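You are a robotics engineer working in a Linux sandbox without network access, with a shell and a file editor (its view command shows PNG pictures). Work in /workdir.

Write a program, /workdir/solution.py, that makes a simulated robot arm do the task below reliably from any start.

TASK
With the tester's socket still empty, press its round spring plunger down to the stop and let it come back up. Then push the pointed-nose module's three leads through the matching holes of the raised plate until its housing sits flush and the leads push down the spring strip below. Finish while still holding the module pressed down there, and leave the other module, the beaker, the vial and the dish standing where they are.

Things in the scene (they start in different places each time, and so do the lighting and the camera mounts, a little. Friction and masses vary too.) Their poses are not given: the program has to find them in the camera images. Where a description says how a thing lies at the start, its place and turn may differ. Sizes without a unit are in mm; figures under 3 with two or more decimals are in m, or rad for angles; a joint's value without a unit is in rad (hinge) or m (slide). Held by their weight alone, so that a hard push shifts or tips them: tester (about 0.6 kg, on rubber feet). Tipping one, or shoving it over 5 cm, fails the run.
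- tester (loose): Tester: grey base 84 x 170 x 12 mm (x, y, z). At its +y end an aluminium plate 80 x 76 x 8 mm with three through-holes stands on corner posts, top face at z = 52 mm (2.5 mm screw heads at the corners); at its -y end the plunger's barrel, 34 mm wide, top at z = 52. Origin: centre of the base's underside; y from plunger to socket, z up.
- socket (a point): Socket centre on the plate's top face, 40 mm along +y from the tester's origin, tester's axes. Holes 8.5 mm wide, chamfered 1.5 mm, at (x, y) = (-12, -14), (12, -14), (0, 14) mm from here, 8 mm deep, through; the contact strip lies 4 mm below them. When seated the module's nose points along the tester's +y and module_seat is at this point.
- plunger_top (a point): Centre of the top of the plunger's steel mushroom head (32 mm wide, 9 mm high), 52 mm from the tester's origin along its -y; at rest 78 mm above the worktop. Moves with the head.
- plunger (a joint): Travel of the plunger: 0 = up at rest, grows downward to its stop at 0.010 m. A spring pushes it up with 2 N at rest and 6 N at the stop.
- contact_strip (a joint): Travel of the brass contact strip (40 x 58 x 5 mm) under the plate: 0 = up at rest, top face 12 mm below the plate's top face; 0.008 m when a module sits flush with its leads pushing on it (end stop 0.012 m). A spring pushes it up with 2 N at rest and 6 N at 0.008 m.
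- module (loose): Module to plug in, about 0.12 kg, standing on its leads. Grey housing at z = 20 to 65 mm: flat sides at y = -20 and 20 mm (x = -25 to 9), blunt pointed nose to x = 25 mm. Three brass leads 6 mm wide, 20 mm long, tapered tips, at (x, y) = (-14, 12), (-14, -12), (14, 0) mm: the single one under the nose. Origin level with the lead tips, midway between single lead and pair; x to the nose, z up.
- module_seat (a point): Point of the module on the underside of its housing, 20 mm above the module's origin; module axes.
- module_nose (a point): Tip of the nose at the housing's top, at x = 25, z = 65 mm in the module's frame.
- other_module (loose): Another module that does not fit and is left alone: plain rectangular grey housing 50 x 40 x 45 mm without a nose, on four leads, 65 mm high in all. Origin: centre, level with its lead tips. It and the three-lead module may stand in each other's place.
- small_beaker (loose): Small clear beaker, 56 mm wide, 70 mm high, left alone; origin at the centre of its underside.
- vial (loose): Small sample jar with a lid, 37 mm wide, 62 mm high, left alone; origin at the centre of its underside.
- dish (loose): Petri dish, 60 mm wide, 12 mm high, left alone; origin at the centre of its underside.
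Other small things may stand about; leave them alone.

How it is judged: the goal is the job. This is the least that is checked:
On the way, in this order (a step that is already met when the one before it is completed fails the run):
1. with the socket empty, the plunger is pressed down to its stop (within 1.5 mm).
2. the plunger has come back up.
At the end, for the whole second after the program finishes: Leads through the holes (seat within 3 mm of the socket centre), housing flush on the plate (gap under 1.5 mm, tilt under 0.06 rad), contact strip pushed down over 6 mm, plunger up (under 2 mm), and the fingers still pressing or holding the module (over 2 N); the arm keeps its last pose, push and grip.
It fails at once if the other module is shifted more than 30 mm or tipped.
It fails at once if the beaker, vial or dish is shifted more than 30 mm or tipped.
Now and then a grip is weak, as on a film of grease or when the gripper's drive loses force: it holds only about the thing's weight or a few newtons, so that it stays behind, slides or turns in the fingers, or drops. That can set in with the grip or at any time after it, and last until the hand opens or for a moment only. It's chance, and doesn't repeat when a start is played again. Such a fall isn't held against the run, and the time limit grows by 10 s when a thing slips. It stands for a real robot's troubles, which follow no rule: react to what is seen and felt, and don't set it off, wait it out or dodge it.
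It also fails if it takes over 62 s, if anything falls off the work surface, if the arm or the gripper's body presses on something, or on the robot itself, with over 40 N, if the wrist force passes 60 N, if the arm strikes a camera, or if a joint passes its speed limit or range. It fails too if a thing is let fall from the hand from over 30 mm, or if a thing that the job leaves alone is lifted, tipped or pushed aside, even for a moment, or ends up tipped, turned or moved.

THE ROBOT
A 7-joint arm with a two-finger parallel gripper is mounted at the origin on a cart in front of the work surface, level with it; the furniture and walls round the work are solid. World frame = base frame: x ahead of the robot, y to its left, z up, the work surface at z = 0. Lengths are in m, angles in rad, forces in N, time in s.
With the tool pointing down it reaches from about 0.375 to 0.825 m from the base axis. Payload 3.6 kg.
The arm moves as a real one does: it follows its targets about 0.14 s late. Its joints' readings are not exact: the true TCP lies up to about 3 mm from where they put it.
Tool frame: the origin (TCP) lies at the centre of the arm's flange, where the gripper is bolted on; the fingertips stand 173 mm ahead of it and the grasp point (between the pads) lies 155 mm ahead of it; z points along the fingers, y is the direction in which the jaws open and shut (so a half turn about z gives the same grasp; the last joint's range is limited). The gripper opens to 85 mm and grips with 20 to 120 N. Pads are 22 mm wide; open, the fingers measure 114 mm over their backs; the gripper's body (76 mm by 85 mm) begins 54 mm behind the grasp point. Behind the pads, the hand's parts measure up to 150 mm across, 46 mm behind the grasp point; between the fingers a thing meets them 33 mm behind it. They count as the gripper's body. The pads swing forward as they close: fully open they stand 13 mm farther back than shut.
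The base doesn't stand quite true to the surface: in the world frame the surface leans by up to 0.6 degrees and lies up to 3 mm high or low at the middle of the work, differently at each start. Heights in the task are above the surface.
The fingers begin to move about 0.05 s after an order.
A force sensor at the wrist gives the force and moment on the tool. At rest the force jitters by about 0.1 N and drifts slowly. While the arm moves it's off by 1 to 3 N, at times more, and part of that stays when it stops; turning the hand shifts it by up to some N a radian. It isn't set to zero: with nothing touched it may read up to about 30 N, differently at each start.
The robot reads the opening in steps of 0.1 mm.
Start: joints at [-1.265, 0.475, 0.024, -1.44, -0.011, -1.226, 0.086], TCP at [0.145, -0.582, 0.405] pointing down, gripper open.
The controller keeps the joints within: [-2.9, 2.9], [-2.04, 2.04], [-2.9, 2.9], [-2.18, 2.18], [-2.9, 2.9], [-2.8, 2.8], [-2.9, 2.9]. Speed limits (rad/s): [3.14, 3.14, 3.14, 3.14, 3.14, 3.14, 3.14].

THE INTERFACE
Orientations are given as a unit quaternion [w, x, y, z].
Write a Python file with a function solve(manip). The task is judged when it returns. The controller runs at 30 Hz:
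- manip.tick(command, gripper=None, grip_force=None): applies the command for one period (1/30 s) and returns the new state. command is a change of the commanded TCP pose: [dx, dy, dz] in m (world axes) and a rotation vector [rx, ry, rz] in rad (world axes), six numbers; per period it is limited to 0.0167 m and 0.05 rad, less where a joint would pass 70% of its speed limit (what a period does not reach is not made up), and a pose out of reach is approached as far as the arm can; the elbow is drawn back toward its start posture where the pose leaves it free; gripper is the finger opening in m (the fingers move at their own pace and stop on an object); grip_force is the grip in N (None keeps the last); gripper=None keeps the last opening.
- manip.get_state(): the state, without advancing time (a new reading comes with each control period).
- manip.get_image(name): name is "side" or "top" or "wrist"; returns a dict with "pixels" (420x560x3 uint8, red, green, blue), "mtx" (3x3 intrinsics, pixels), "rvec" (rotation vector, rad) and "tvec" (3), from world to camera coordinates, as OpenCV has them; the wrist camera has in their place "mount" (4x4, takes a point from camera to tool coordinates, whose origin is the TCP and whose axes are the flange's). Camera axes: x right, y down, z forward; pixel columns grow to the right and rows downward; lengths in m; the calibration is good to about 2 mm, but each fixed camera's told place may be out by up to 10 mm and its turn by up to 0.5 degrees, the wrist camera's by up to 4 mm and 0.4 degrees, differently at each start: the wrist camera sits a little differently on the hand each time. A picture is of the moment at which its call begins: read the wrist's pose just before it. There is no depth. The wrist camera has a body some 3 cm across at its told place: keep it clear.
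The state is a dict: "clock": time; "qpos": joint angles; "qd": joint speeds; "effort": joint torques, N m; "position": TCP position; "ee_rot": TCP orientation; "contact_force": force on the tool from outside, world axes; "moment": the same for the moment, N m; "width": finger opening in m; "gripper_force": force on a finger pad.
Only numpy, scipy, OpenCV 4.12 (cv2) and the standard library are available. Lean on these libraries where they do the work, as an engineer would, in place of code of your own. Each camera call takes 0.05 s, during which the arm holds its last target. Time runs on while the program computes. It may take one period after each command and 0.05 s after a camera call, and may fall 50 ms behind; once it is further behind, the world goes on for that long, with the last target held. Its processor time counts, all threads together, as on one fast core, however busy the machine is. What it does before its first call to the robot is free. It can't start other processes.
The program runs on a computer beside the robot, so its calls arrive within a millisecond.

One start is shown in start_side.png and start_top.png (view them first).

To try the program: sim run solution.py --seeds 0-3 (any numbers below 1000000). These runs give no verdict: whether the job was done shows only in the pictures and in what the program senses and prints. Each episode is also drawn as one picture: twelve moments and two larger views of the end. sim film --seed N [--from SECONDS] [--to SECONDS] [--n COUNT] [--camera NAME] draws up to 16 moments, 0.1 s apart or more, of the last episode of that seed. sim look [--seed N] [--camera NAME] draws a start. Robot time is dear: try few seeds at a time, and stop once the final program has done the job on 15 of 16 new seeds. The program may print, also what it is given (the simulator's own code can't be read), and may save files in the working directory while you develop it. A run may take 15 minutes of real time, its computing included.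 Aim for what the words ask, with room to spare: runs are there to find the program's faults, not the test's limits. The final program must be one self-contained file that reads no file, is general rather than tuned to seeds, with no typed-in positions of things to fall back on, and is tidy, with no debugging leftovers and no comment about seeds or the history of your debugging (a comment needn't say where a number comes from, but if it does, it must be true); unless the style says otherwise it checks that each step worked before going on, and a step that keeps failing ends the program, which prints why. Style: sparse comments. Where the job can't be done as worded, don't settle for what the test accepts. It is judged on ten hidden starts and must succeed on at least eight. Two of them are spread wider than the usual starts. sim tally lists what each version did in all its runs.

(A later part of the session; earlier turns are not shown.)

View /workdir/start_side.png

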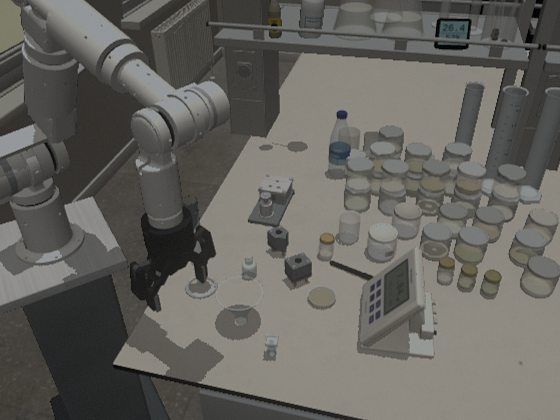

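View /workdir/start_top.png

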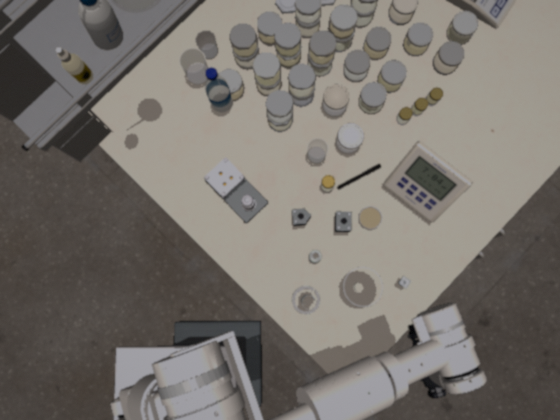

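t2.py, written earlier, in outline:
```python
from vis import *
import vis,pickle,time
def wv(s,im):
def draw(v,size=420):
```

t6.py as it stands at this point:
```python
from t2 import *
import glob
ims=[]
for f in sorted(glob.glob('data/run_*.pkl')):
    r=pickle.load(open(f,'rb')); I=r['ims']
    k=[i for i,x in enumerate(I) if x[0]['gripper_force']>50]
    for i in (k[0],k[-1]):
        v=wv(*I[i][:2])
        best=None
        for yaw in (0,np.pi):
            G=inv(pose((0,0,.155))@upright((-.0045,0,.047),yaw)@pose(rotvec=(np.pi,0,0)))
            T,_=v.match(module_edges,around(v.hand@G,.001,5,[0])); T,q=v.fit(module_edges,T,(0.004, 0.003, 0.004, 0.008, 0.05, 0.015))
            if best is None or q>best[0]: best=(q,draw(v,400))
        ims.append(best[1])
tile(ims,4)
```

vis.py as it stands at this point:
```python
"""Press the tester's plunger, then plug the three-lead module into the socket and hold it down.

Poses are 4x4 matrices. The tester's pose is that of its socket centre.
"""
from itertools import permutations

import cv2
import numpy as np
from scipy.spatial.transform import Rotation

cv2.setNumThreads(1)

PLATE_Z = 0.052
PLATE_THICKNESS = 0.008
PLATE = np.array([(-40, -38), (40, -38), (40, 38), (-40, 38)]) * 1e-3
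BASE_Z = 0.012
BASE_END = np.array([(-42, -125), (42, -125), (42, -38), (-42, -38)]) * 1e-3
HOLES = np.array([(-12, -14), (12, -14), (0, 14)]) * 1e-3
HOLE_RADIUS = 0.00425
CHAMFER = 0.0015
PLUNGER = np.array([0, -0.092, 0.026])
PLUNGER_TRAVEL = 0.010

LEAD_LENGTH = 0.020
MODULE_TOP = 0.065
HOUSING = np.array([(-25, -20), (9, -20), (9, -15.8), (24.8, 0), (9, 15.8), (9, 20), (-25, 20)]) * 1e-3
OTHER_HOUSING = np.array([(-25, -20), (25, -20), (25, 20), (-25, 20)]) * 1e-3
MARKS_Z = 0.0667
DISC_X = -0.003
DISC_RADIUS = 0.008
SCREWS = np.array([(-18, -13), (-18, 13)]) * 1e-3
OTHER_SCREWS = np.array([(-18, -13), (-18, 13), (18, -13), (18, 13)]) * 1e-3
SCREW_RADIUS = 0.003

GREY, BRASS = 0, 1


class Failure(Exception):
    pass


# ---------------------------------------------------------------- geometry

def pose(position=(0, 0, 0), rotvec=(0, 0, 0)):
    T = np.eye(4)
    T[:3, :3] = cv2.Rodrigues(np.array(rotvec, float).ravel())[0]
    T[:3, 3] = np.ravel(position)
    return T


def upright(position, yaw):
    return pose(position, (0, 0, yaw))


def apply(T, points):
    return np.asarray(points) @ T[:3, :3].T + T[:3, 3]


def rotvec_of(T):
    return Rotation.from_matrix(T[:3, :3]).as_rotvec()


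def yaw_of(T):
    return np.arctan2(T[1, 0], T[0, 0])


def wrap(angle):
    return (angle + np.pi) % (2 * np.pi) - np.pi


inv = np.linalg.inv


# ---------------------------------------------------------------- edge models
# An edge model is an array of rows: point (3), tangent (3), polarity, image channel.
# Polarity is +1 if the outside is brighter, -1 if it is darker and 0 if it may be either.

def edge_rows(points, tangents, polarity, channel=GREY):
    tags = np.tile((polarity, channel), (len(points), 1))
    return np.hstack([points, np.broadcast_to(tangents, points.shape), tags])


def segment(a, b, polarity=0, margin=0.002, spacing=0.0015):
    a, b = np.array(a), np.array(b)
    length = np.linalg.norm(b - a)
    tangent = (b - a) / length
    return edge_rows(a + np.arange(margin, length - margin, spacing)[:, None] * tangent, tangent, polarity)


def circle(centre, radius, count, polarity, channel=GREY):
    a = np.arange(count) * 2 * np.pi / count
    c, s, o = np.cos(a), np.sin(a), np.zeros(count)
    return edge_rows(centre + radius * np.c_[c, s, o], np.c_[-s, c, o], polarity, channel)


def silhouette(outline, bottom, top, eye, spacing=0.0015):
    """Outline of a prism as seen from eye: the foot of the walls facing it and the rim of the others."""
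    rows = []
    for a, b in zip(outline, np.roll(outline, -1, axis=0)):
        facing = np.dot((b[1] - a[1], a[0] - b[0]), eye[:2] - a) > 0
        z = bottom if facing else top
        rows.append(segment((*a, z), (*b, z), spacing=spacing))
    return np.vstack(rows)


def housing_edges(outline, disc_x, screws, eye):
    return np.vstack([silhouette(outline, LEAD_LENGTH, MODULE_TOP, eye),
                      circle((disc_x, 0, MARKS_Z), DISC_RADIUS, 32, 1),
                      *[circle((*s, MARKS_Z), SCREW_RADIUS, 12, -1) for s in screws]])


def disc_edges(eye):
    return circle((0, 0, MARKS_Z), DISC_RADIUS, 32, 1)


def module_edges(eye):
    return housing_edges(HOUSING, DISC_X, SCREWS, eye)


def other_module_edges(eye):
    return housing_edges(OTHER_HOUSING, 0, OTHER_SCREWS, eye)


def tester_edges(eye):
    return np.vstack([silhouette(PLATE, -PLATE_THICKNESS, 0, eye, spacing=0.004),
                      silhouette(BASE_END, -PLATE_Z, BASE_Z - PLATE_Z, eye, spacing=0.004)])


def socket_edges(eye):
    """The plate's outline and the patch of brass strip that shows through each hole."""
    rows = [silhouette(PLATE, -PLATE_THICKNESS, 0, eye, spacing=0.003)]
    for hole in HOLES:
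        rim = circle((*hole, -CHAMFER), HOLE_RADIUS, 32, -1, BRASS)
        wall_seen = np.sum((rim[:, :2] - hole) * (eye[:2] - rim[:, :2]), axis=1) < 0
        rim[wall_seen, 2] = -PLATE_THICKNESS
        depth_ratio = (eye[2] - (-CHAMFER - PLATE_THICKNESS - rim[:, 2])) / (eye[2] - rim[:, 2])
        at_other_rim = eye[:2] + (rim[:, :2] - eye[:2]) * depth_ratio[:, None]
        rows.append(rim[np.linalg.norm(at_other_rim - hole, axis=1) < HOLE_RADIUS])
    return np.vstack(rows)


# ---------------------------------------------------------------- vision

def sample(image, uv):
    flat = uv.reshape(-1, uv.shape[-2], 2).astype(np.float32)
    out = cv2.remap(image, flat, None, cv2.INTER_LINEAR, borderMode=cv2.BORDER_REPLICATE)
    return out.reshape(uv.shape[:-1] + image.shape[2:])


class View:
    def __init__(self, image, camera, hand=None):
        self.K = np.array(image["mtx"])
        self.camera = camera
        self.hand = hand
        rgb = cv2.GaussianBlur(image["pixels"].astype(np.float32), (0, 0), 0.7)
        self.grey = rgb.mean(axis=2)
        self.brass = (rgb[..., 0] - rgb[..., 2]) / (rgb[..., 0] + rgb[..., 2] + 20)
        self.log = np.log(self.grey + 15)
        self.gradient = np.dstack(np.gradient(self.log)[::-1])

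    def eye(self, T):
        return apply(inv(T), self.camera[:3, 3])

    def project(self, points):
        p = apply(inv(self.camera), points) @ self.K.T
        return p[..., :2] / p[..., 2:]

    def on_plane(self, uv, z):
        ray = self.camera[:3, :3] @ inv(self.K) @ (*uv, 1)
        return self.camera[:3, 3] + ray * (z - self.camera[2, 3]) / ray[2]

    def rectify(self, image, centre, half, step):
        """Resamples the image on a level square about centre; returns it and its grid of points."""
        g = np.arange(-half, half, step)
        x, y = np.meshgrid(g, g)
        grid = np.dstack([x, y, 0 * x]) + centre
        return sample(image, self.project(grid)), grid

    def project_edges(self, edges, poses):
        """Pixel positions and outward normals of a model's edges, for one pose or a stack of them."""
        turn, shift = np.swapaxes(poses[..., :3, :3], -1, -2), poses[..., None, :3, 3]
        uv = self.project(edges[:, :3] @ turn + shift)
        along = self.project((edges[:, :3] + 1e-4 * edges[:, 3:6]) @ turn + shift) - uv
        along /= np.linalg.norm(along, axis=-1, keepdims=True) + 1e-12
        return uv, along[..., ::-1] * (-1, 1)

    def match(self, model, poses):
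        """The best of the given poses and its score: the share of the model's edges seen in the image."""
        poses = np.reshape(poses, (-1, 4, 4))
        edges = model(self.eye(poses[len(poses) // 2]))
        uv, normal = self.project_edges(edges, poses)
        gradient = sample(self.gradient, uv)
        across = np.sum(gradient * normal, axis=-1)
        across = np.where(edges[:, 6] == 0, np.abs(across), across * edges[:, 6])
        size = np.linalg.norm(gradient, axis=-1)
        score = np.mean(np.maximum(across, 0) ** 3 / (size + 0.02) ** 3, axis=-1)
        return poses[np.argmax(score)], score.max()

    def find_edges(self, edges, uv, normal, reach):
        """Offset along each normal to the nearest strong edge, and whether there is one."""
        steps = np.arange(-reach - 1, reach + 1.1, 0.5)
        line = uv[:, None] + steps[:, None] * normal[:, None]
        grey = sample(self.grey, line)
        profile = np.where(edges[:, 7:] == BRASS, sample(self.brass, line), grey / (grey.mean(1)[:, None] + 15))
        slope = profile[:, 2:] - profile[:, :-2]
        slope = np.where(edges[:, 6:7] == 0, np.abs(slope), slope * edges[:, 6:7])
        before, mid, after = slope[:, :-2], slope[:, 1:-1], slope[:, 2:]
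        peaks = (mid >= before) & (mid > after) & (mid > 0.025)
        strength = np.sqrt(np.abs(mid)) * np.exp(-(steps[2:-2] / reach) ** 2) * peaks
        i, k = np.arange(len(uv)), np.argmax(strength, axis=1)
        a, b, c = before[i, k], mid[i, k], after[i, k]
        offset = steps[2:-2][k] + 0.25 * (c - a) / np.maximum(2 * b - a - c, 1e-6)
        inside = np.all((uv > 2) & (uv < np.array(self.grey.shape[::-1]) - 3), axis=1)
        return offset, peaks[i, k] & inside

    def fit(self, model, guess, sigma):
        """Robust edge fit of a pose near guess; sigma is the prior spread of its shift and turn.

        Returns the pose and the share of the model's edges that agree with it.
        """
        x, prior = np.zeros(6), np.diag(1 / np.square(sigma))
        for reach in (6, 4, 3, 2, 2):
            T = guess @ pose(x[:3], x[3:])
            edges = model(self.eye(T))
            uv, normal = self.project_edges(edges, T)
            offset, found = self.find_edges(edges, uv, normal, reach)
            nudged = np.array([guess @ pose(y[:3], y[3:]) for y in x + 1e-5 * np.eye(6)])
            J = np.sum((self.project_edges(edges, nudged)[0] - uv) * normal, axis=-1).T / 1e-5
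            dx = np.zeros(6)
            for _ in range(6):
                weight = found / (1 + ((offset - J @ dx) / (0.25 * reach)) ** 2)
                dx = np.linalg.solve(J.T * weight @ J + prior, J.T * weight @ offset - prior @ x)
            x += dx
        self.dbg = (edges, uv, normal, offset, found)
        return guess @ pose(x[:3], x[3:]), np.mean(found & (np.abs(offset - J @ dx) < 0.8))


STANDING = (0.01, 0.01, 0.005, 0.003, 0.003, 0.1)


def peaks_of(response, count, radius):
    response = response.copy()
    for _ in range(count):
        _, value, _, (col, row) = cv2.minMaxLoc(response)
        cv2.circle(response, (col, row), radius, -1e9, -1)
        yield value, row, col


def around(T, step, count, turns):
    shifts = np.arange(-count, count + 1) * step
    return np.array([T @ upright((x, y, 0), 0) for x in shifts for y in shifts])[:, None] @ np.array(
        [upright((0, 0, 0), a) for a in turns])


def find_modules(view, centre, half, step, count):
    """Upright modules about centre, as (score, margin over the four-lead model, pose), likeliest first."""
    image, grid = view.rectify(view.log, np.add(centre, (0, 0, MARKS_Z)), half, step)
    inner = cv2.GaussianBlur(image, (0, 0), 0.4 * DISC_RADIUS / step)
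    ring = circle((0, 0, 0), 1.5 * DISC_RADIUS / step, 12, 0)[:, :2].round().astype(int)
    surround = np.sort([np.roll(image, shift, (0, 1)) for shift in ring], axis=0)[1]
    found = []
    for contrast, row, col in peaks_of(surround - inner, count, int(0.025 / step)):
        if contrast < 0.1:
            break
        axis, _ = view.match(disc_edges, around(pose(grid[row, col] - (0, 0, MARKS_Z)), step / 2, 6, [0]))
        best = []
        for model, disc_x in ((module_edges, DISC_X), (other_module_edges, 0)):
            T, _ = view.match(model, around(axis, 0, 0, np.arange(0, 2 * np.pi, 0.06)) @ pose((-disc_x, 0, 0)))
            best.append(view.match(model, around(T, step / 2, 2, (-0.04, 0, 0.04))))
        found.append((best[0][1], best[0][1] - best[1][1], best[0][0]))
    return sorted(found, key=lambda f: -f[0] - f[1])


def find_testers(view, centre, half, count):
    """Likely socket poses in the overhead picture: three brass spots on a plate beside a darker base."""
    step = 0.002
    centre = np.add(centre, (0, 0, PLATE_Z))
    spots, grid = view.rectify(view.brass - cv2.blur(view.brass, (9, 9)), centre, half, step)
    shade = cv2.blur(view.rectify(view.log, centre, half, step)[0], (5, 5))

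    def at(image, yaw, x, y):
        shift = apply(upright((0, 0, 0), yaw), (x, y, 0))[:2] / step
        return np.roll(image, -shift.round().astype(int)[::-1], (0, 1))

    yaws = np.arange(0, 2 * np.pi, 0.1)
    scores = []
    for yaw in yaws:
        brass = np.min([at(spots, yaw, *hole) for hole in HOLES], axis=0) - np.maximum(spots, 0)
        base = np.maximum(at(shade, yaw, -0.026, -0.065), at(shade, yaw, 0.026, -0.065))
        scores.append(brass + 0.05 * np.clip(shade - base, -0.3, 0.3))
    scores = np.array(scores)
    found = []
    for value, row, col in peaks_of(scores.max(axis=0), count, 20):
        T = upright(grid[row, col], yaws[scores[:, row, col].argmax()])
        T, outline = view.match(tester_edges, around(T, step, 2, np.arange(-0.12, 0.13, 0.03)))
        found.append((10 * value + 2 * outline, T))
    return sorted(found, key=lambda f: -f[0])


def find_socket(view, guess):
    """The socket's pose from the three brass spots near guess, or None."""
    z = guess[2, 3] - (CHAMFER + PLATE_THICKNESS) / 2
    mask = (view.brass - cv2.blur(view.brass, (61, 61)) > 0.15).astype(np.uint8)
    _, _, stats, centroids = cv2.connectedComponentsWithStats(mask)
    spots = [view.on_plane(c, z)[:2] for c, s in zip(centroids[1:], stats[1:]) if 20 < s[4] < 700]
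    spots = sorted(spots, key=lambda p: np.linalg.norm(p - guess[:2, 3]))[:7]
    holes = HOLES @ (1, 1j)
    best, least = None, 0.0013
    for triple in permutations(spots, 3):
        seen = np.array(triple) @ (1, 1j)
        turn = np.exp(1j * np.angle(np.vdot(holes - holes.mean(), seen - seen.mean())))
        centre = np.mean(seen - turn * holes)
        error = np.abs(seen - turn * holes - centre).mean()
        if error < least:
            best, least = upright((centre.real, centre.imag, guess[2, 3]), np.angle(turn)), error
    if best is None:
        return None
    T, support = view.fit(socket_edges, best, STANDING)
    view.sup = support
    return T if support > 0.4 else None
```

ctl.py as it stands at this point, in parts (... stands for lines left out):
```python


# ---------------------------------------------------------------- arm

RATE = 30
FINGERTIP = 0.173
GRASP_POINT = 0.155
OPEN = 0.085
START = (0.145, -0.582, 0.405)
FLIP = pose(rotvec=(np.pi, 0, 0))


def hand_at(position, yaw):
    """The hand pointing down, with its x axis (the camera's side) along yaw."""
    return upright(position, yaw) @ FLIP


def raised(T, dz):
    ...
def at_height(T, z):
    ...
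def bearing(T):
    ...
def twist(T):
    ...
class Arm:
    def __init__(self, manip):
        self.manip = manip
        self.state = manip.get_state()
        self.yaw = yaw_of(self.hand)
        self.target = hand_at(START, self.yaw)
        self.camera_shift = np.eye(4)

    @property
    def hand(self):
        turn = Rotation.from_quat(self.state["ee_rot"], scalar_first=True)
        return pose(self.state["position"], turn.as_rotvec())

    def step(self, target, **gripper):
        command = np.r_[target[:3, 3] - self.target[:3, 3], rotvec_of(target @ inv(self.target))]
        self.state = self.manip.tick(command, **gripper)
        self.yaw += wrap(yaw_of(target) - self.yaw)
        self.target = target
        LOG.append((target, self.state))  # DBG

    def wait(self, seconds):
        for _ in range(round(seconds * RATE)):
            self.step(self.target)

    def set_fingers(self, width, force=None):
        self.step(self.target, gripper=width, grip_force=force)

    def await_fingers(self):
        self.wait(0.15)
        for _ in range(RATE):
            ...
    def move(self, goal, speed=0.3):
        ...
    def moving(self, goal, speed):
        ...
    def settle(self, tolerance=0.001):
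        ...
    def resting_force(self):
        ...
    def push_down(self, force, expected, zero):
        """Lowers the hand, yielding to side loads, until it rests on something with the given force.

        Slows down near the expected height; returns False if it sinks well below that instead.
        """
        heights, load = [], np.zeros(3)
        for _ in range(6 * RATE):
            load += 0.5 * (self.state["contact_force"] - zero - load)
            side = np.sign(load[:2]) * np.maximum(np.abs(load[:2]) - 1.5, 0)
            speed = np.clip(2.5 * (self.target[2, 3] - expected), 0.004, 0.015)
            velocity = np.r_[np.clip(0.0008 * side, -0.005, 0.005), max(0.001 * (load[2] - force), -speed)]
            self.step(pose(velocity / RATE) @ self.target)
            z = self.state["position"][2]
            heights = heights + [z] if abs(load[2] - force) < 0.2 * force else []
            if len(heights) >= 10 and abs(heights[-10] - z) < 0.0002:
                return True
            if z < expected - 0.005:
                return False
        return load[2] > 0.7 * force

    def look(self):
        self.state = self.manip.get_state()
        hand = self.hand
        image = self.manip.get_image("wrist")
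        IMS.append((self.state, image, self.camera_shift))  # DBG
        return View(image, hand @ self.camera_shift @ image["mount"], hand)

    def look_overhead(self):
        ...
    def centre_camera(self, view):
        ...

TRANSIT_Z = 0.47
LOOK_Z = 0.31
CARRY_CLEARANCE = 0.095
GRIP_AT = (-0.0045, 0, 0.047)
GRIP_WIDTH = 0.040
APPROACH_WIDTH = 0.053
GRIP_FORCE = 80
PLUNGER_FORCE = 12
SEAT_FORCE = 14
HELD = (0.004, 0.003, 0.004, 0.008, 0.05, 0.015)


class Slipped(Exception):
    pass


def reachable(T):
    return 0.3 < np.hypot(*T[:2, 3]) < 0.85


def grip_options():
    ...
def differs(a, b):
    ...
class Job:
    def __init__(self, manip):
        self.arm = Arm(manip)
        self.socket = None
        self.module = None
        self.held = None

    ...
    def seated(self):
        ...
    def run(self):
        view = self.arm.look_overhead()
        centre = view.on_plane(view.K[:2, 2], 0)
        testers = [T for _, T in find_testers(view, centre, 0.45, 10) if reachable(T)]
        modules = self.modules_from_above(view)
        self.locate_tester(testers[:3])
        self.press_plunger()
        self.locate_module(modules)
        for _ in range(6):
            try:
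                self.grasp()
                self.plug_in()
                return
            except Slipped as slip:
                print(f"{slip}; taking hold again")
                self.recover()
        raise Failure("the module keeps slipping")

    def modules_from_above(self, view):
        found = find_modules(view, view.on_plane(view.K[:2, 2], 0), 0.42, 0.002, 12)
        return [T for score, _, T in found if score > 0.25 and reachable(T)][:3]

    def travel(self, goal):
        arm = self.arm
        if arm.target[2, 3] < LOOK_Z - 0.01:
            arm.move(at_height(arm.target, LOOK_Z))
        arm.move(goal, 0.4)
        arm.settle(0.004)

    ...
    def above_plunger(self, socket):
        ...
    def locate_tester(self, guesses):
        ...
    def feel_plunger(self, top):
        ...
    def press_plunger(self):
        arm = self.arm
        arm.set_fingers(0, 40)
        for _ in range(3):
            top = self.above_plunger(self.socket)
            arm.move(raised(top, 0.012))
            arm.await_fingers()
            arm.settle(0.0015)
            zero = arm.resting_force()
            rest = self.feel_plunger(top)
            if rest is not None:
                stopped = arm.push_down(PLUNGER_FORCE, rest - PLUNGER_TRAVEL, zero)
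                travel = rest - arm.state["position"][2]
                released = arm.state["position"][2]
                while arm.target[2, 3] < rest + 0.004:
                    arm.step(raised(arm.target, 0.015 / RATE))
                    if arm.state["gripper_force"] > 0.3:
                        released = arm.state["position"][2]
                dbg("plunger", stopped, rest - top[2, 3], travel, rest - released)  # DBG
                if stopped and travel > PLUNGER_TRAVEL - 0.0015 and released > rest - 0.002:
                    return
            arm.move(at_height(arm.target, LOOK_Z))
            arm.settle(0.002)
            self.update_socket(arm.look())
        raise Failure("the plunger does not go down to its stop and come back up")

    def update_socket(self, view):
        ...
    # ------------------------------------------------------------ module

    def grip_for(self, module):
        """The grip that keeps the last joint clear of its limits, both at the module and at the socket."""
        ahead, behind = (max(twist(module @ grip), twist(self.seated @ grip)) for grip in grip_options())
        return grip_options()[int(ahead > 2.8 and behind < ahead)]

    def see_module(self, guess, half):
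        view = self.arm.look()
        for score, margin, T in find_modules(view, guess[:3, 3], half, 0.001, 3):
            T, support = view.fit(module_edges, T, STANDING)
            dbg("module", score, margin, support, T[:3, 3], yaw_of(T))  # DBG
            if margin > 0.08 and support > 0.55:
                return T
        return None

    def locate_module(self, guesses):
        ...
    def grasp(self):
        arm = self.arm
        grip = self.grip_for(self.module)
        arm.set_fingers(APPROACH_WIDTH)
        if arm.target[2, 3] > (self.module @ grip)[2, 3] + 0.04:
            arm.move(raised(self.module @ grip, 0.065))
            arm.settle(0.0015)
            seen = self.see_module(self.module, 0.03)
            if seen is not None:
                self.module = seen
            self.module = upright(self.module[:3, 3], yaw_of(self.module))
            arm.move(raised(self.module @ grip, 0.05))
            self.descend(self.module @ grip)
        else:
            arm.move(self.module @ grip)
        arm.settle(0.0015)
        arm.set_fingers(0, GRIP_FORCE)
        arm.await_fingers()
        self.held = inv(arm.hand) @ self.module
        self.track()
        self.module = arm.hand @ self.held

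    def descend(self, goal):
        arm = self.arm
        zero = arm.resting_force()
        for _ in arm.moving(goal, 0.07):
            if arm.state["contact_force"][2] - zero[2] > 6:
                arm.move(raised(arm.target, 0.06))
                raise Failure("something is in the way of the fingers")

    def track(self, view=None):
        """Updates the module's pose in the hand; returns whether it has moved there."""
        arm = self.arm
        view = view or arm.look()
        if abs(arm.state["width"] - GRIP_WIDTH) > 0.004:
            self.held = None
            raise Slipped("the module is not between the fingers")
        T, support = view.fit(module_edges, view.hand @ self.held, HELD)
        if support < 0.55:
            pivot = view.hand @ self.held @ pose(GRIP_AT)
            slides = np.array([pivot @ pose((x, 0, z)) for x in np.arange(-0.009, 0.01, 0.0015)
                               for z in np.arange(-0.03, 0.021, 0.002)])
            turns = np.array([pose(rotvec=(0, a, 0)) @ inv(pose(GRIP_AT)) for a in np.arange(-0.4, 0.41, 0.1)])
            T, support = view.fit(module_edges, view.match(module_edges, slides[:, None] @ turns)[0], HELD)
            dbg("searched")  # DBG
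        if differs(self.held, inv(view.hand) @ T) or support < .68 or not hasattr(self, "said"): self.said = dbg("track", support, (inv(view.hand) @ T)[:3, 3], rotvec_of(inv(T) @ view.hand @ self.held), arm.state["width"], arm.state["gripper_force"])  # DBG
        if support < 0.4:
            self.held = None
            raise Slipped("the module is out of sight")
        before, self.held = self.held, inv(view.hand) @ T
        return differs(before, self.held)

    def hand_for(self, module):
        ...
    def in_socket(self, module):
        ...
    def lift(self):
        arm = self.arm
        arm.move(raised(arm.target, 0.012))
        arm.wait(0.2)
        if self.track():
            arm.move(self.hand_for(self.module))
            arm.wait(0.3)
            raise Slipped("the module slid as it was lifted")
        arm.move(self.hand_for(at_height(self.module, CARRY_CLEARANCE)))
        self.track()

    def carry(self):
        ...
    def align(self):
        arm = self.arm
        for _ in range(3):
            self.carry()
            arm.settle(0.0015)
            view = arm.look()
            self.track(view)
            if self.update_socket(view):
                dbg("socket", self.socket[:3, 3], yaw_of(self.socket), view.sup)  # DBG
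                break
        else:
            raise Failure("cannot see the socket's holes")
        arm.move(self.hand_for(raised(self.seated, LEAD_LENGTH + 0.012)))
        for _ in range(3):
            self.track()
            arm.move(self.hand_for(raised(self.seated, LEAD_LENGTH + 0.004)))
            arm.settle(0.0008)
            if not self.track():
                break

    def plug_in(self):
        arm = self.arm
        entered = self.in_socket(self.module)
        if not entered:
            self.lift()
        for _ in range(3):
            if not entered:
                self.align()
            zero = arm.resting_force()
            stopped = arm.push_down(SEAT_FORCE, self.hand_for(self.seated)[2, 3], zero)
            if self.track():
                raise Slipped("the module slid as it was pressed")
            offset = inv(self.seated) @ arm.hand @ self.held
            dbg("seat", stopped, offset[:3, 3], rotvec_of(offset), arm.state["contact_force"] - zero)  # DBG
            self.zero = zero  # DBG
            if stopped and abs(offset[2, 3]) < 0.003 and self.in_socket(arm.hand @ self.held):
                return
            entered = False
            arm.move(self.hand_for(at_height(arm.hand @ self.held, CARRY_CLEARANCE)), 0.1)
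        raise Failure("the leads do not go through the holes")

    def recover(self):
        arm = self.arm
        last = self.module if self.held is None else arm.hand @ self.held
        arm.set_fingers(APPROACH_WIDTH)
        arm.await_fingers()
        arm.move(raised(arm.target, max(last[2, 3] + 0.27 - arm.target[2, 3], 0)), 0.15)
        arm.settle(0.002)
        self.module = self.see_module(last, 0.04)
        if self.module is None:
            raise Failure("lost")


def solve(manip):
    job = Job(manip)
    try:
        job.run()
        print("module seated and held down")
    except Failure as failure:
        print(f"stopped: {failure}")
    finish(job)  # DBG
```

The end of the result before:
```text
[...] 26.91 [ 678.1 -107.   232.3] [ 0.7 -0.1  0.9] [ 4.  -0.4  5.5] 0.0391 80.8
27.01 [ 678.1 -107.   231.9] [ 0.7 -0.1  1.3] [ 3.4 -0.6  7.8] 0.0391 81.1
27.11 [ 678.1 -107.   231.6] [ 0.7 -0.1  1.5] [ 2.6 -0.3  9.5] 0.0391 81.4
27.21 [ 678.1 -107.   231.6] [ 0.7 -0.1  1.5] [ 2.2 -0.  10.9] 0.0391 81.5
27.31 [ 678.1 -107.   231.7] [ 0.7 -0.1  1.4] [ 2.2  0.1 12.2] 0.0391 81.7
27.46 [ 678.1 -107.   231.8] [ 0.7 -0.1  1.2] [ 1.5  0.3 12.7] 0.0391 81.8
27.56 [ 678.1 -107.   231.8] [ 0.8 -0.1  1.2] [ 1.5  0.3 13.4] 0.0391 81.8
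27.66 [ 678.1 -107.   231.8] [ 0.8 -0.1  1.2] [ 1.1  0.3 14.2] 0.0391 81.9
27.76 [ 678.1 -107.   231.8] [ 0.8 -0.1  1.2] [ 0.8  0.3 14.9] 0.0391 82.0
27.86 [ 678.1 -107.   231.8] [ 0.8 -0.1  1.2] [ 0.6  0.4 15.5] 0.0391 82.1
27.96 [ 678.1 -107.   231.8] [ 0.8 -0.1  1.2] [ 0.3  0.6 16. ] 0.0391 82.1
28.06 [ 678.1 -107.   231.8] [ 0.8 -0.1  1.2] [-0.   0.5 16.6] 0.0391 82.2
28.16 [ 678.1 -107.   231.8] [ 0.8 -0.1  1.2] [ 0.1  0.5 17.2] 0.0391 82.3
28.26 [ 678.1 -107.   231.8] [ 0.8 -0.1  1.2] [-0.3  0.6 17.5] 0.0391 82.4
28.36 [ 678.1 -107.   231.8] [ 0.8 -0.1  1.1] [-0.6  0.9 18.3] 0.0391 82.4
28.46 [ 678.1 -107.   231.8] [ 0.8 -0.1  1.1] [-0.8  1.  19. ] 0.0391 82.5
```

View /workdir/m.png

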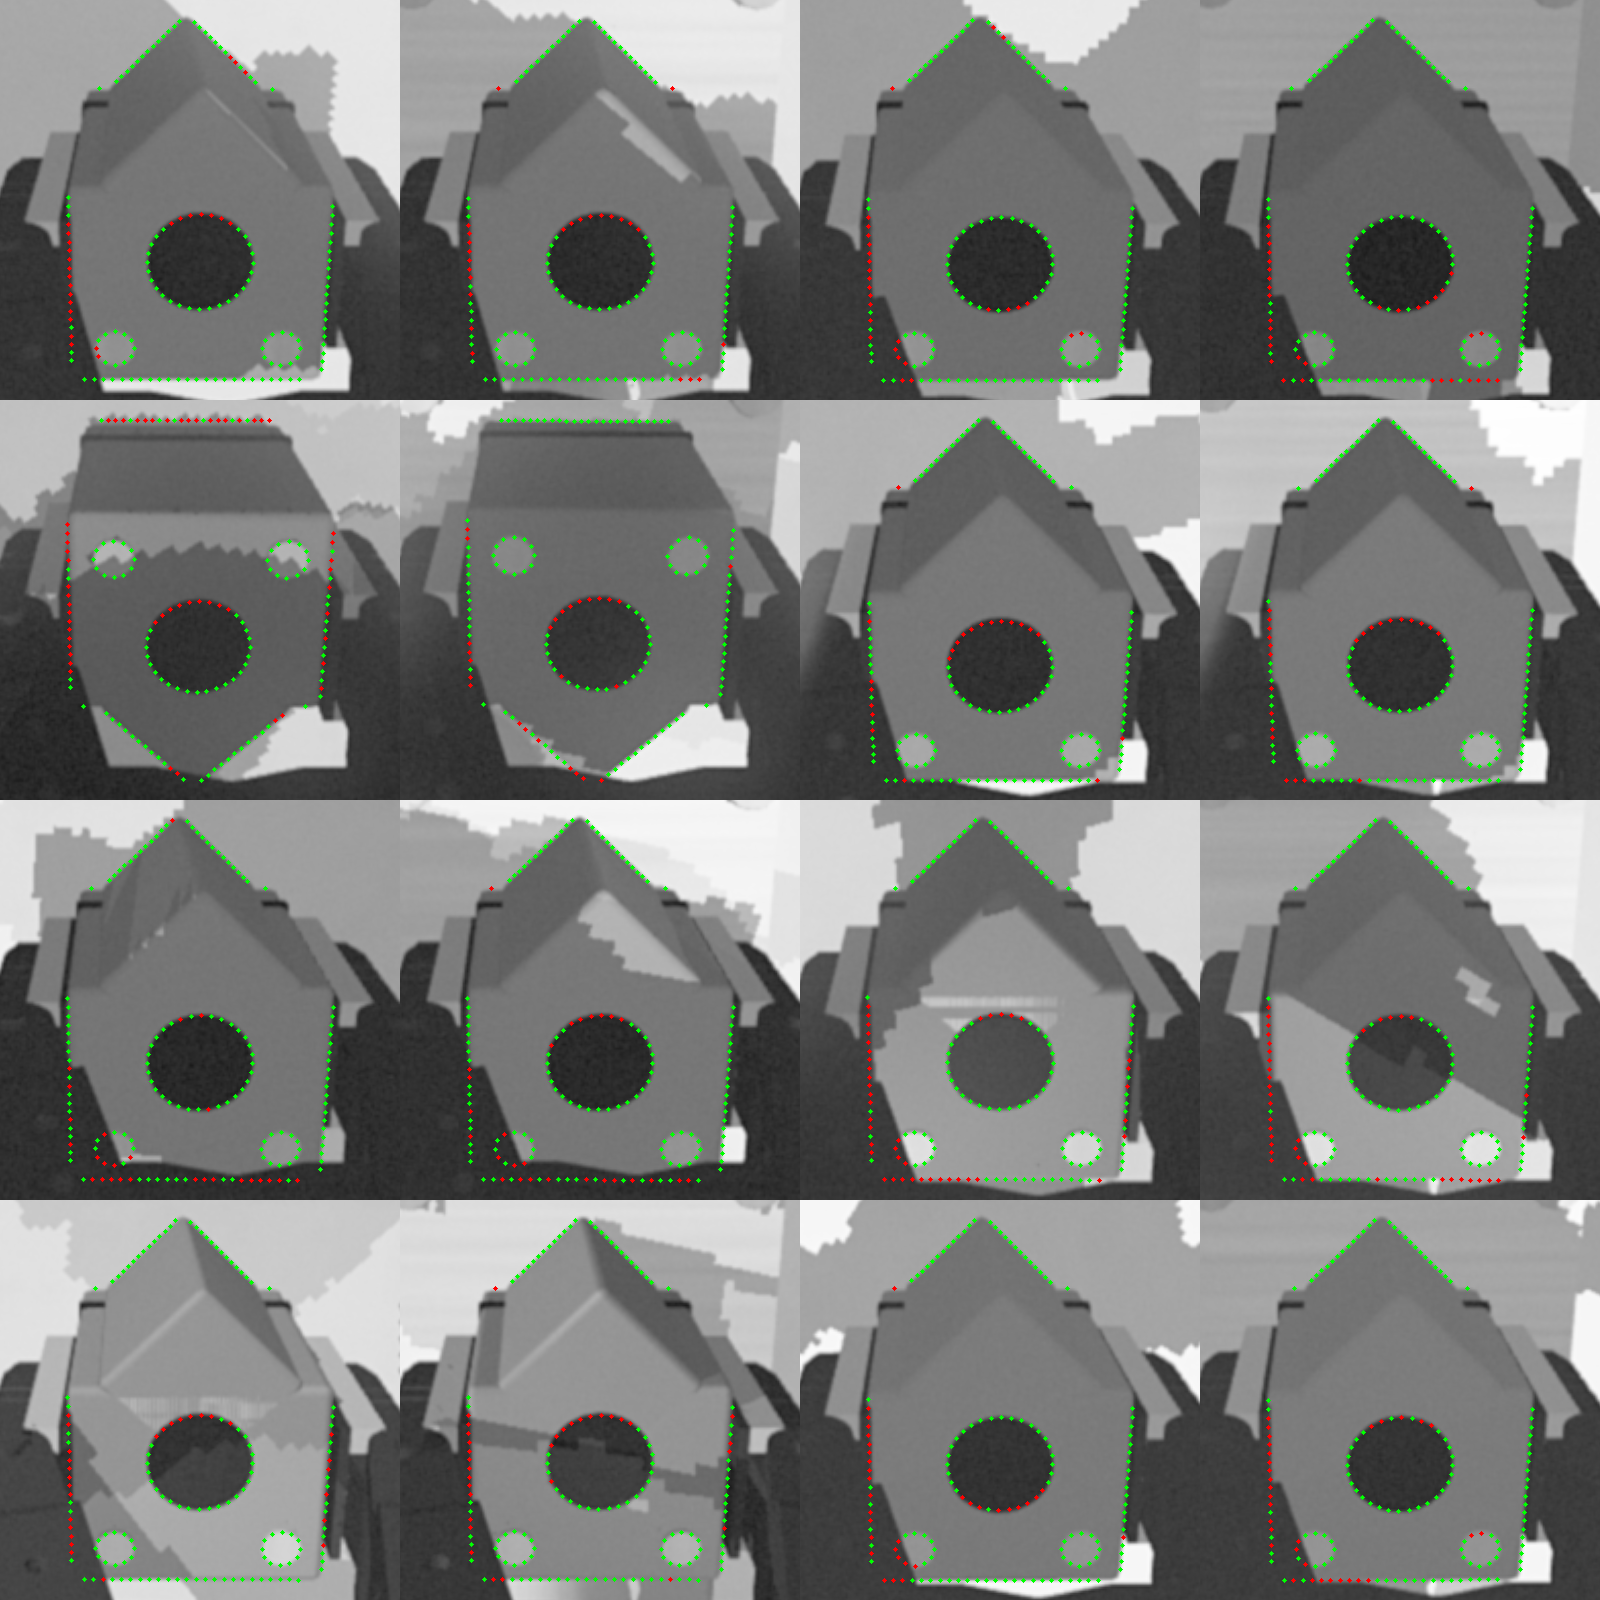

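```bash
cd /workdir; cat > t7.py <<'E'
from t2 import *
import glob
from scipy.optimize import least_squares
def model(g,eye):
    dx,dz,dr,sx,sy,sz,sr,nw,fb,fn=np.array(g)*1e-3
    H0=np.array([(-25, -20), (9, -20), (9, -16), (25, 0), (9, 16), (9, 20), (-25, 20)])*1e-3; H=H0.copy(); rows=[]
    for i in (0,2,3,5,6):
        a,b=H0[i],H0[(i+1)%7]; k=len(segment((*a,0),(*b,0)))
        t=(b-a)/np.linalg.norm(b-a); n=np.array([t[1],-t[0],0])
        facing=n[:2]@(eye[:2]-a)>0; z=.02 if facing else .065; up=np.array([0,0,-1 if facing else 1])
        a,b=np.r_[a,z],np.r_[b,z]; t=np.r_[t,0]; m=np.cross(t,eye-a); m/=np.linalg.norm(m); m*=np.sign(m@(n+up))
        r=fn if i in(2,3) else fb
        rows.append(edge_rows(a+np.linspace(.12,.88,k)[:,None]*(b-a)+r*(m-n-up)+(n*nw if i in(2,3) else 0),t,0))
    def stud(c,r,z,k,p):
        e=circle((*c,z),r,k,p); 
        if p>0: e[np.sum((e[:,:2]-c)*(eye[:2]-e[:,:2]),1)>0,2]=.065
        return e
    return np.vstack(rows+[stud((dx,0),dr,dz,32,1),stud((sx,sy),sr,sz,12,-1),stud((sx,-sy),sr,sz,12,-1)])
HELD=(0.004, 0.003, 0.004, 0.008, 0.05, 0.015)
V=[];Ts=[];S=[];Z=[]
for f in sorted(glob.glob('data/run_*.pkl')):
    I=pickle.load(open(f,'rb'))['ims']; k=[i for i,x in enumerate(I) if x[0]['gripper_force']>50]
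    sock=None
    for i in k[::-1]:
        v=wv(*I[i][:2]); sock=find_socket(v,pose((*v.hand[:2,3],.052)))
        if sock is not None: break
    for i in (k[0],k[-1]):
        v=wv(*I[i][:2]); c=[]
        for yaw in (0,np.pi):
            G=inv(pose((0,0,.155))@upright((-.0045,0,.047),yaw)@pose(rotvec=(np.pi,0,0)))
            T,_=v.match(module_edges,around(v.hand@G,.001,5,[0])); c.append(v.fit(module_edges,T,HELD))
        V.append(v);Ts.append(max(c,key=lambda x:x[1])[0]);S.append(HELD);Z.append(sock[2,3]-.02 if i==k[-1] and sock is not None else None)
    for i in (k[0]-2,k[0]-1):
        v=wv(*I[i][:2]); m=find_modules(v,(*Ts[-2 if i==k[0]-2 else -3][:2,3],0),.03,.001,1)
        V.append(v);Ts.append(m[0][2]);S.append(STANDING);Z.append(None)
g=np.array([-3,66.7,8,-18,13,66.7,3,0,1,1.])
for it in range(3):
    obs=[];Q=[]
    for i,v in enumerate(V):
        Ts[i],q=v.fit(lambda eye:model(g,eye),upright(Ts[i][:3,3],yaw_of(Ts[i])),S[i]); ed,uv,n,o,f=v.dbg; obs.append((uv+n*o[:,None],n,f,v.eye(Ts[i])));Q.append(q)
    print(g,np.mean(Q)); print(' pitch',np.array([rotvec_of(inv(upright((0,0,0),yaw_of(T)))@T)[1] for T in Ts[::4]]),'\n dz',np.array([T[2,3]-z for T,z in zip(Ts,Z) if z]))
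    N=len(V)
    def res(x):
        r=[(x[[0,2,3,4,6]]-(-3,8,-18,13,3))*30]
        for i,v in enumerate(V):
            y=x[10+6*i:16+6*i]*1e-3; p,n,f,eye=obs[i]; T=Ts[i]@pose(y[:3],y[3:])
            uv,_=v.project_edges(model(x[:10],eye),T); r+=[(((uv-p)*n).sum(1))[f],T[2,:2]/.007*.4]
        return np.concatenate(r)
    if it<2: g=least_squares(res,np.r_[g,np.zeros(6*N)],loss='cauchy',f_scale=.4,max_nfev=12).x[:10]
E
python3 t7.py
```

```text
[ -3.   66.7   8.  -18.   13.   66.7   3.    0.    1.    1. ] 0.8775684931506849
 pitch [ 0.0169 -0.0026  0.0111 -0.0072  0.0045  0.0083  0.0014 -0.0039] 
 dz [-0.0013 -0.0014 -0.0006 -0.0019 -0.0015 -0.0024 -0.0014]
[ -2.8718  66.0855   7.9994 -17.9337  13.0575  65.8866   2.9954  -0.0465   1.4165   0.8871] 0.9081763698630138
 pitch [ 0.0139 -0.0051  0.0146 -0.0102  0.0035  0.0107  0.007  -0.0077] 
 dz [-0.0004 -0.0007 -0.0006 -0.0012 -0.0006 -0.001  -0.0004]
[ -2.9251  66.0603   8.0103 -17.9974  13.0715  65.846    3.0017   0.0756   1.3161   1.2846] 0.9060359589041096
 pitch [ 0.0153 -0.0029  0.0114 -0.0085  0.0057  0.0124  0.0086 -0.0058] 
 dz [-0.0005 -0.0008 -0.0005 -0.0014 -0.0008 -0.0011 -0.0006]
```

```bash
cd /workdir; python3 - <<'E'
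def R(a,b):
    global s
    assert a in s,a
    s=s.replace(a,b)
def between(a,b,new):
    global s
    i=s.index(a); j=s.index(b,i); s=s[:i]+new+s[j:]
s=open('vis.py').read()
R("(9, -15.8), (24.8, 0), (9, 15.8)","(9, -16), (25, 0), (9, 16)")
R("MARKS_Z = 0.0667","HOUSING_FILLET = 0.0013\nMARKS_Z = 0.066")
between("def silhouette","def disc_edges",'''def silhouette(outline, bottom, top, eye, spacing=0.0015, fillet=0.0):
    """Outline of a prism as seen from eye: the foot of the walls facing it and the rim of the others."""
    rows = []
    for a, b in zip(outline, np.roll(outline, -1, axis=0)):
        wall = np.array((b[1] - a[1], a[0] - b[0], 0)) / np.linalg.norm(b - a)
        z, cap = (bottom, -1) if wall[:2] @ (eye[:2] - a) > 0 else (top, 1)
        corner = wall + (0, 0, cap)
        grazing = np.cross((-wall[1], wall[0], 0), eye - (*a, z))
        inset = fillet * (np.copysign(1, grazing @ corner) * grazing / np.linalg.norm(grazing) - corner)
        rows.append(segment(inset + (*a, z), inset + (*b, z), spacing=spacing))
    return np.vstack(rows)


def housing_edges(outline, disc_x, screws, eye):
    disc = circle((disc_x, 0, MARKS_Z), DISC_RADIUS, 32, 1)
    disc[np.sum((disc[:, :2] - (disc_x, 0)) * (eye[:2] - disc[:, :2]), axis=1) > 0, 2] = MODULE_TOP
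    return np.vstack([silhouette(outline, LEAD_LENGTH, MODULE_TOP, eye, fillet=HOUSING_FILLET), disc,
                      *[circle((*s, MARKS_Z), SCREW_RADIUS, 12, -1) for s in screws]])


''')
R("        self.dbg = (edges, uv, normal, offset, found)\n","        self.dbg = (edges, uv, normal, offset, found)  # DBG\n")
R("    view.sup = support\n","    view.sup = support  # DBG\n")
between("def around","def find_modules",'''def around(T, step, count, turns):
    """A grid of poses shifted and turned about T in its own plane."""
    shifts = np.arange(-count, count + 1) * step
    shifted = np.array([T @ pose((x, y, 0)) for x in shifts for y in shifts])
    return shifted[:, None] @ np.array([upright((0, 0, 0), a) for a in turns])


''')
open('vis.py','w').write(s)

s=open('ctl.py').read()
between("        heights, load = []","    def look(self)",'''        history, load = [], np.zeros(3)
        for _ in range(7 * RATE):
            load += 0.5 * (self.state["contact_force"] - zero - load)
            side = np.sign(load[:2]) * np.maximum(np.abs(load[:2]) - 1.5, 0)
            speed = np.clip(2.5 * (self.target[2, 3] - expected), 0.004, 0.015)
            velocity = np.r_[np.clip(0.0008 * side, -0.005, 0.005), max(0.001 * (load[2] - force), -speed)]
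            self.step(pose(velocity / RATE) @ self.target)
            z = self.state["position"][2]
            history = history[-11:] + [(z, load[2])] if abs(load[2] - force) < 0.2 * force else []
            if len(history) == 12 and np.all(np.ptp(history, axis=0) < (0.0002, 1.0)):
                return True
            if z < expected - 0.005:
                return False
        return load[2] > 0.7 * force

''')
R("""        self.camera_shift = np.eye(4)
""","""        self.camera_shift = np.eye(4)
        self.holding = False
""")
R('''    def step(self, target, **gripper):
''','''    @property
    def grip_is_weak(self):
        return self.holding and self.state["gripper_force"] < 0.6 * GRIP_FORCE

    def step(self, target, **gripper):
        if self.grip_is_weak:
            gripper["grip_force"] = MAX_GRIP_FORCE
''')
R('''        self.step(self.target, gripper=width, grip_force=force)
''','''        self.holding = False
        self.step(self.target, gripper=width, grip_force=force)
''')
R("set_fingers(self, width, force=None)","set_fingers(self, width, force=GRIP_FORCE)")
R("arm.set_fingers(0, GRIP_FORCE)\n        arm.await_fingers()\n","arm.set_fingers(0)\n        arm.await_fingers()\n        arm.holding = True\n")
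R("GRIP_FORCE = 80\n","")
R("OPEN = 0.085\n","OPEN = 0.085\nGRIP_FORCE = 60\nMAX_GRIP_FORCE = 120\n")
R("class Slipped(Exception):\n    pass","class Regrasp(Exception):\n    pass")
s=s.replace("Slipped","Regrasp").replace("as slip:","as reason:").replace("{slip}","{reason}")
R('"the module keeps slipping"','"cannot keep hold of the module"')
R('raise Failure("something is in the way of the fingers")','raise Regrasp("the fingers met something on the way down")')
R("                arm.move(raised(arm.target, 0.06))\n","")
between("    def modules_from_above","    def travel","")
R("        modules = self.modules_from_above(view)\n","        modules = [T for score, _, T in find_modules(view, centre, 0.42, 0.002, 12) if score > 0.25 and reachable(T)]\n")
R("self.locate_module(modules)","self.locate_module(modules[:3])")
between("    def see_module","    def grasp",'''    def see_module(self, centres, half, step=0.001):
        """The three-lead module standing near one of the given points, or None."""
        view = self.arm.look()
        for centre in centres:
            for _, margin, T in find_modules(view, centre, half, step, 4):
                T, support = view.fit(module_edges, T, STANDING)
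                if _ > .3: dbg("module", _, margin, support, T[:3, 3], yaw_of(T))  # DBG
                if margin > 0.1 and support > 0.6:
                    return upright(T[:3, 3], yaw_of(T))
        return None

    def look_down_at(self, point, height):
        self.travel(hand_at((*point[:2], height), yaw_of(self.arm.target)) @ pose((-0.025, 0, 0)))

    def locate_module(self, guesses):
        self.arm.set_fingers(OPEN)
        for guess in guesses:
            self.look_down_at(guess[:3, 3], LOOK_Z)
            self.module = self.see_module([guess[:3, 3]], 0.05)
            if self.module is not None:
                return
        raise Failure("cannot find the three-lead module")

''')
between("        if arm.target[2, 3] > (self.module @ grip)","        arm.settle(0.0015)\n        arm.set_fingers(0)",'''        arm.move(raised(self.module @ grip, 0.065))
        arm.settle(0.0015)
        seen = self.see_module([self.module[:3, 3]], 0.03)
        if seen is None:
            raise Regrasp("the module is not where it was seen")
        self.module = seen
        arm.move(raised(self.module @ grip, 0.05))
        self.descend(self.module @ grip)
''')
R('''            self.held = None
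            raise Regrasp("the module is not between the fingers")''','''            raise Regrasp("the module is not between the fingers")''')
R('''        if support < 0.4:
            self.held = None
            raise Regrasp("the module is out of sight")
''','''        if support < 0.4:
            return False
''')
R("        if support < 0.55:","        if support < 0.6:")
R('''        if self.track():
            arm.move(self.hand_for(self.module))
            arm.wait(0.3)
            raise Regrasp("the module slid as it was lifted")''','''        if self.track() or arm.grip_is_weak:
            arm.move(self.hand_for(self.module))
            arm.settle(0.002)
            raise Regrasp("the grip was weak as the module was lifted")''')
R("arm.settle(0.0008)","arm.settle(0.001)")
R('''            if stopped and abs(offset[2, 3]) < 0.003 and self.in_socket(arm.hand @ self.held):''','''            flush = offset[2, 3] < 0.001 and np.linalg.norm(rotvec_of(offset)[:2]) < 0.05
            if stopped and flush and self.in_socket(arm.hand @ self.held):''')
between("    def recover","def solve",'''    def recover(self):
        """Lets go and finds the module again, on the worktop or on the tester."""
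        arm = self.arm
        last = self.module if self.held is None else arm.hand @ self.held
        self.held = None
        arm.set_fingers(APPROACH_WIDTH)
        arm.await_fingers()
        if arm.target[2, 3] < LOOK_Z:
            arm.move(raised(arm.target, 0.06), 0.15)
        worktop = self.socket[2, 3] - PLATE_Z
        levels = sorted(worktop + np.array((0, BASE_Z, PLATE_Z - 0.012, PLATE_Z)), key=lambda z: abs(z - last[2, 3]))
        centres = [(*last[:2, 3], z) for z in levels]
        arm.settle(0.004)
        self.module = self.see_module(centres[:2], 0.04)
        if self.module is None:
            arm.set_fingers(OPEN)
            self.look_down_at(last[:3, 3], TRANSIT_Z)
            self.module = self.see_module(centres[::-1], 0.18, 0.0015)
        if self.module is None:
            raise Failure("the module has fallen and is not standing on its leads")


''')
open('ctl.py','w').write(s)
E
cat vis.py ctl.py dbg.py > dev.py; sim run dev.py --seeds 100-105
```

```text
seed 100: ran (27.27 s, 0.4 s of it while the program computed)
  peaks (forces smoothed over 0.04 s; joint_speed as a share of its limit): {'wrist_N': 14.78, 'joint_speed': 0.38}
  printed:
    3.9 pads [ 0.     -0.0004  0.0002] 0.8362 0.9615
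    3.9 socket [ 0.5864 -0.1353  0.0496] -1.5621 [ 0.5866 -0.1484  0.052 ]
    9.7 plunger True 0.0016 0.0101 0.0000
    11.7 module 0.7140 0.3744 0.9521 [ 0.4549 -0.3537 -0.0017] -0.9558
    14.0 module 0.7659 0.4239 1.0000 [ 0.4561 -0.3513 -0.0018] -0.9529
    16.1 track 0.9658 [0.0039 0.0001 0.202 ] [ 0.0032 -0.0045  0.0003] 0.0394 61.4919
    19.2 socket [ 0.5864 -0.1358  0.0503] -1.5643 0.9409
    24.8 seat True [ 0.0002 -0.0001 -0.0007] [-0.0008  0.0008  0.0009] [ 1.0038  0.0196 14.08  ]
    module seated and held down
    25.9 hold [[1.2, -0.2, 14.2], [0.9, 0.4, 14.0], [1.1, 0.1, 14.1], [1.0, 0.1, 14.3]]
    data/run_18599102.pkl
seed 101: ran (39.66 s, 0.38 s of it while the program computed)
  peaks (forces smoothed over 0.04 s; joint_speed as a share of its limit): {'wrist_N': 13.52, 'joint_speed': 0.38}
  printed:
    4.3 pads [ 0.      0.0002 -0.0007] 0.9239 1.0000
    4.3 socket [ 0.6947 -0.0517  0.0509] -1.1185 [ 0.6976 -0.0524  0.052 ]
    10.0 plunger True -0.0010 0.0100 -0.0002
    12.3 module 0.7890 0.4192 0.9795 [ 0.4429 -0.4069 -0.0029] 2.7626
    17.5 module 0.7944 0.4023 0.9932 [ 0.4469 -0.4071 -0.0029] 2.7683
    19.6 track 0.9521 [0.0042 0.0001 0.201 ] [ 0.0012 -0.0102  0.0001] 0.0394 61.5944
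    20.2 track 0.6370 [0.003  0.0002 0.2066] [-0.0021  0.0117 -0.0035] 0.0386 120.7305
    the grip was weak as the module was lifted; taking hold again
    21.9 module 0.7637 0.3856 0.9932 [ 0.4464 -0.4065 -0.0029] 2.7584
    22.7 module 0.7895 0.3999 0.9726 [ 0.4465 -0.4065 -0.003 ] 2.7606
    31.8 socket [ 0.695  -0.0521  0.0507] -1.1170 0.8830
    37.2 seat True [ 0.0006 -0.0005 -0.0006] [-0.0019 -0.0011 -0.0054] [-1.7334  0.4627 13.5783]
    module seated and held down
    38.3 hold [[-1.9, 0.5, 13.9], [-2.2, 0.7, 13.9], [-2.5, 1.0, 14.2], [-2.8, 0.8, 14.6]]
    data/run_18613435.pkl
seed 102: ran (32.46 s, 0.38 s of it while the program computed)
  peaks (forces smoothed over 0.04 s; joint_speed as a share of its limit): {'wrist_N': 14.13, 'joint_speed': 0.37}
  printed:
    4.2 pads [-0.     -0.0006  0.0038] 0.9153 1.0000
    4.2 socket [ 0.6832 -0.0885  0.0469] -1.3534 [ 0.6968 -0.0791  0.052 ]
    9.6 plunger True 0.0041 0.0100 0.0002
    11.7 module 0.4986 -0.1189 0.6370 [ 0.4094 -0.24   -0.005 ] -2.8164
    12.8 module 0.6720 0.3188 1.0000 [ 0.5161 -0.3114 -0.0058] -2.9299
    17.1 module 0.7136 0.3652 0.9863 [ 0.5131 -0.3119 -0.0068] -2.9365
    19.1 track 0.7055 [0.0041 0.0003 0.2013] [ 0.0067  0.0018 -0.0053] 0.0394 60.9269
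    24.0 track 0.6575 [0.0039 0.0001 0.2009] [-0.0006 -0.0027  0.0022] 0.0394 60.3319
    24.3 track 0.6712 [0.0039 0.0001 0.201 ] [-0.0007 -0.0008 -0.0002] 0.0394 60.3316
    25.1 track 0.6507 [0.0048 0.0008 0.2013] [0.0095 0.0115 0.0091] 0.0394 60.3345
    25.1 socket [ 0.6831 -0.0886  0.0466] -1.3539 0.9005
    25.8 track 0.6027 [0.0043 0.0007 0.2014] [-0.0015 -0.0077 -0.0121] 0.0394 60.3530
    30.0 track 0.6644 [0.0038 0.0003 0.2011] [-0.0039 -0.0059  0.0023] 0.0394 61.8224
    30.0 seat True [-0.0001  0.0001 -0.0007] [ 0.0047  0.008  -0.0012] [-1.652   1.1377 13.6301]
    module seated and held down
    31.1 hold [[-1.6, 1.2, 13.7], [-2.0, 1.4, 14.0], [-2.3, 1.2, 14.1], [-2.7, 1.2, 14.3]]
    data/run_18596908.pkl
seed 103: ran (29.46 s, 0.39 s of it while the program computed)
  peaks (forces smoothed over 0.04 s; joint_speed as a share of its limit): {'wrist_N': 15.62, 'joint_speed': 0.36}
  printed:
    4.0 pads [-0.      0.0017  0.0008] 0.9031 1.0000
    4.0 socket [ 0.6453 -0.1242  0.0488] -0.9088 [ 0.6475 -0.1043  0.052 ]
    9.9 plunger True 0.0009 0.0101 0.0004
    11.8 module 0.6730 0.3220 0.9932 [ 0.451  -0.3178 -0.0047] -1.2645
    14.8 module 0.7678 0.4129 1.0000 [ 0.4518 -0.3147 -0.0047] -1.2645
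    16.9 track 0.9178 [0.0042 0.     0.2014] [ 0.0015 -0.004   0.0046] 0.0394 61.3157
    21.2 socket [ 0.6453 -0.1243  0.049 ] -0.9095 0.9043
    27.0 seat True [ 0.0001 -0.0002 -0.0007] [-0.0022  0.0019 -0.0071] [ 0.3107 -0.0249 14.1901]
    module seated and held down
    28.1 hold [[0.3, -0.1, 14.3], [-0.1, 0.1, 14.4], [-0.3, 0.3, 14.5], [-0.4, 0.3, 14.7]]
    data/run_18593948.pkl
seed 104: ran (26.47 s, 0.35 s of it while the program computed)
  peaks (forces smoothed over 0.04 s; joint_speed as a share of its limit): {'wrist_N': 17.36, 'joint_speed': 0.37}
  printed:
    3.8 pads [ 0.     -0.0011 -0.0004] 0.8692 1.0000
    3.8 socket [ 0.6303 -0.1537  0.0511] -1.4941 [ 0.6202 -0.1495  0.052 ]
    9.8 plunger True 0.0005 0.0101 -0.0001
    11.5 module 0.5923 0.2564 0.7740 [ 0.4725 -0.2645 -0.0016] -1.2694
    13.5 module 0.6830 0.3694 0.9521 [ 0.4737 -0.2628 -0.0005] -1.2664
    15.5 track 0.9315 [0.0034 0.0002 0.2021] [ 0.0063 -0.0077  0.0001] 0.0393 61.6221
    19.1 socket [ 0.6303 -0.1539  0.0515] -1.4950 0.9271
    24.0 seat True [-0.     -0.0001 -0.0009] [ 0.0002  0.0017 -0.0017] [ 1.2059  0.3563 14.1865]
    module seated and held down
    25.1 hold [[0.8, 0.4, 14.4], [0.8, 0.5, 14.7], [0.7, 0.3, 14.7], [0.7, 0.5, 14.8]]
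    data/run_18639328.pkl
seed 105: ran (28.5 s, 0.3 s of it while the program computed)
  peaks (forces smoothed over 0.04 s; joint_speed as a share of its limit): {'wrist_N': 15.98, 'joint_speed': 0.19}
  printed:
    4.3 pads [-0.      0.0033 -0.    ] 0.9252 1.0000
    4.3 socket [ 0.7135 -0.0544  0.0527] -1.1849 [ 0.7236 -0.0398  0.052 ]
    10.2 plunger True 0.0011 0.0102 0.0005
    12.4 module 0.7798 0.4134 0.9932 [ 0.5312 -0.393   0.0006] 0.2741
    13.2 module 0.7951 0.3979 1.0000 [ 0.5309 -0.3933  0.0006] 0.2757
    15.3 track 0.8630 [ 0.0038 -0.0001  0.2018] [-0.0015 -0.0057 -0.0028] 0.0394 61.5276
    18.9 socket [ 0.7132 -0.055   0.053 ] -1.1840 0.8989
    26.0 seat True [ 0.0006  0.0001 -0.0011] [-0.0013  0.0018  0.0025] [ 0.6371 -0.3727 16.2031]
    module seated and held down
    27.1 hold [[0.6, -0.3, 16.2], [0.8, -0.3, 16.3], [0.5, -0.3, 16.1], [0.7, -0.3, 15.6]]
    data/run_18649838.pkl
seed 100 drawn, picture: /workdir/pics/film_17_100.png
seed 101 drawn, picture: /workdir/pics/film_17_101.png
seed 102 drawn, picture: /workdir/pics/film_17_102.png
seed 103 drawn, picture: /workdir/pics/film_17_103.png
seed 104 drawn, picture: /workdir/pics/film_17_104.png
seed 105 drawn, picture: /workdir/pics/film_17_105.png
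6 run
```

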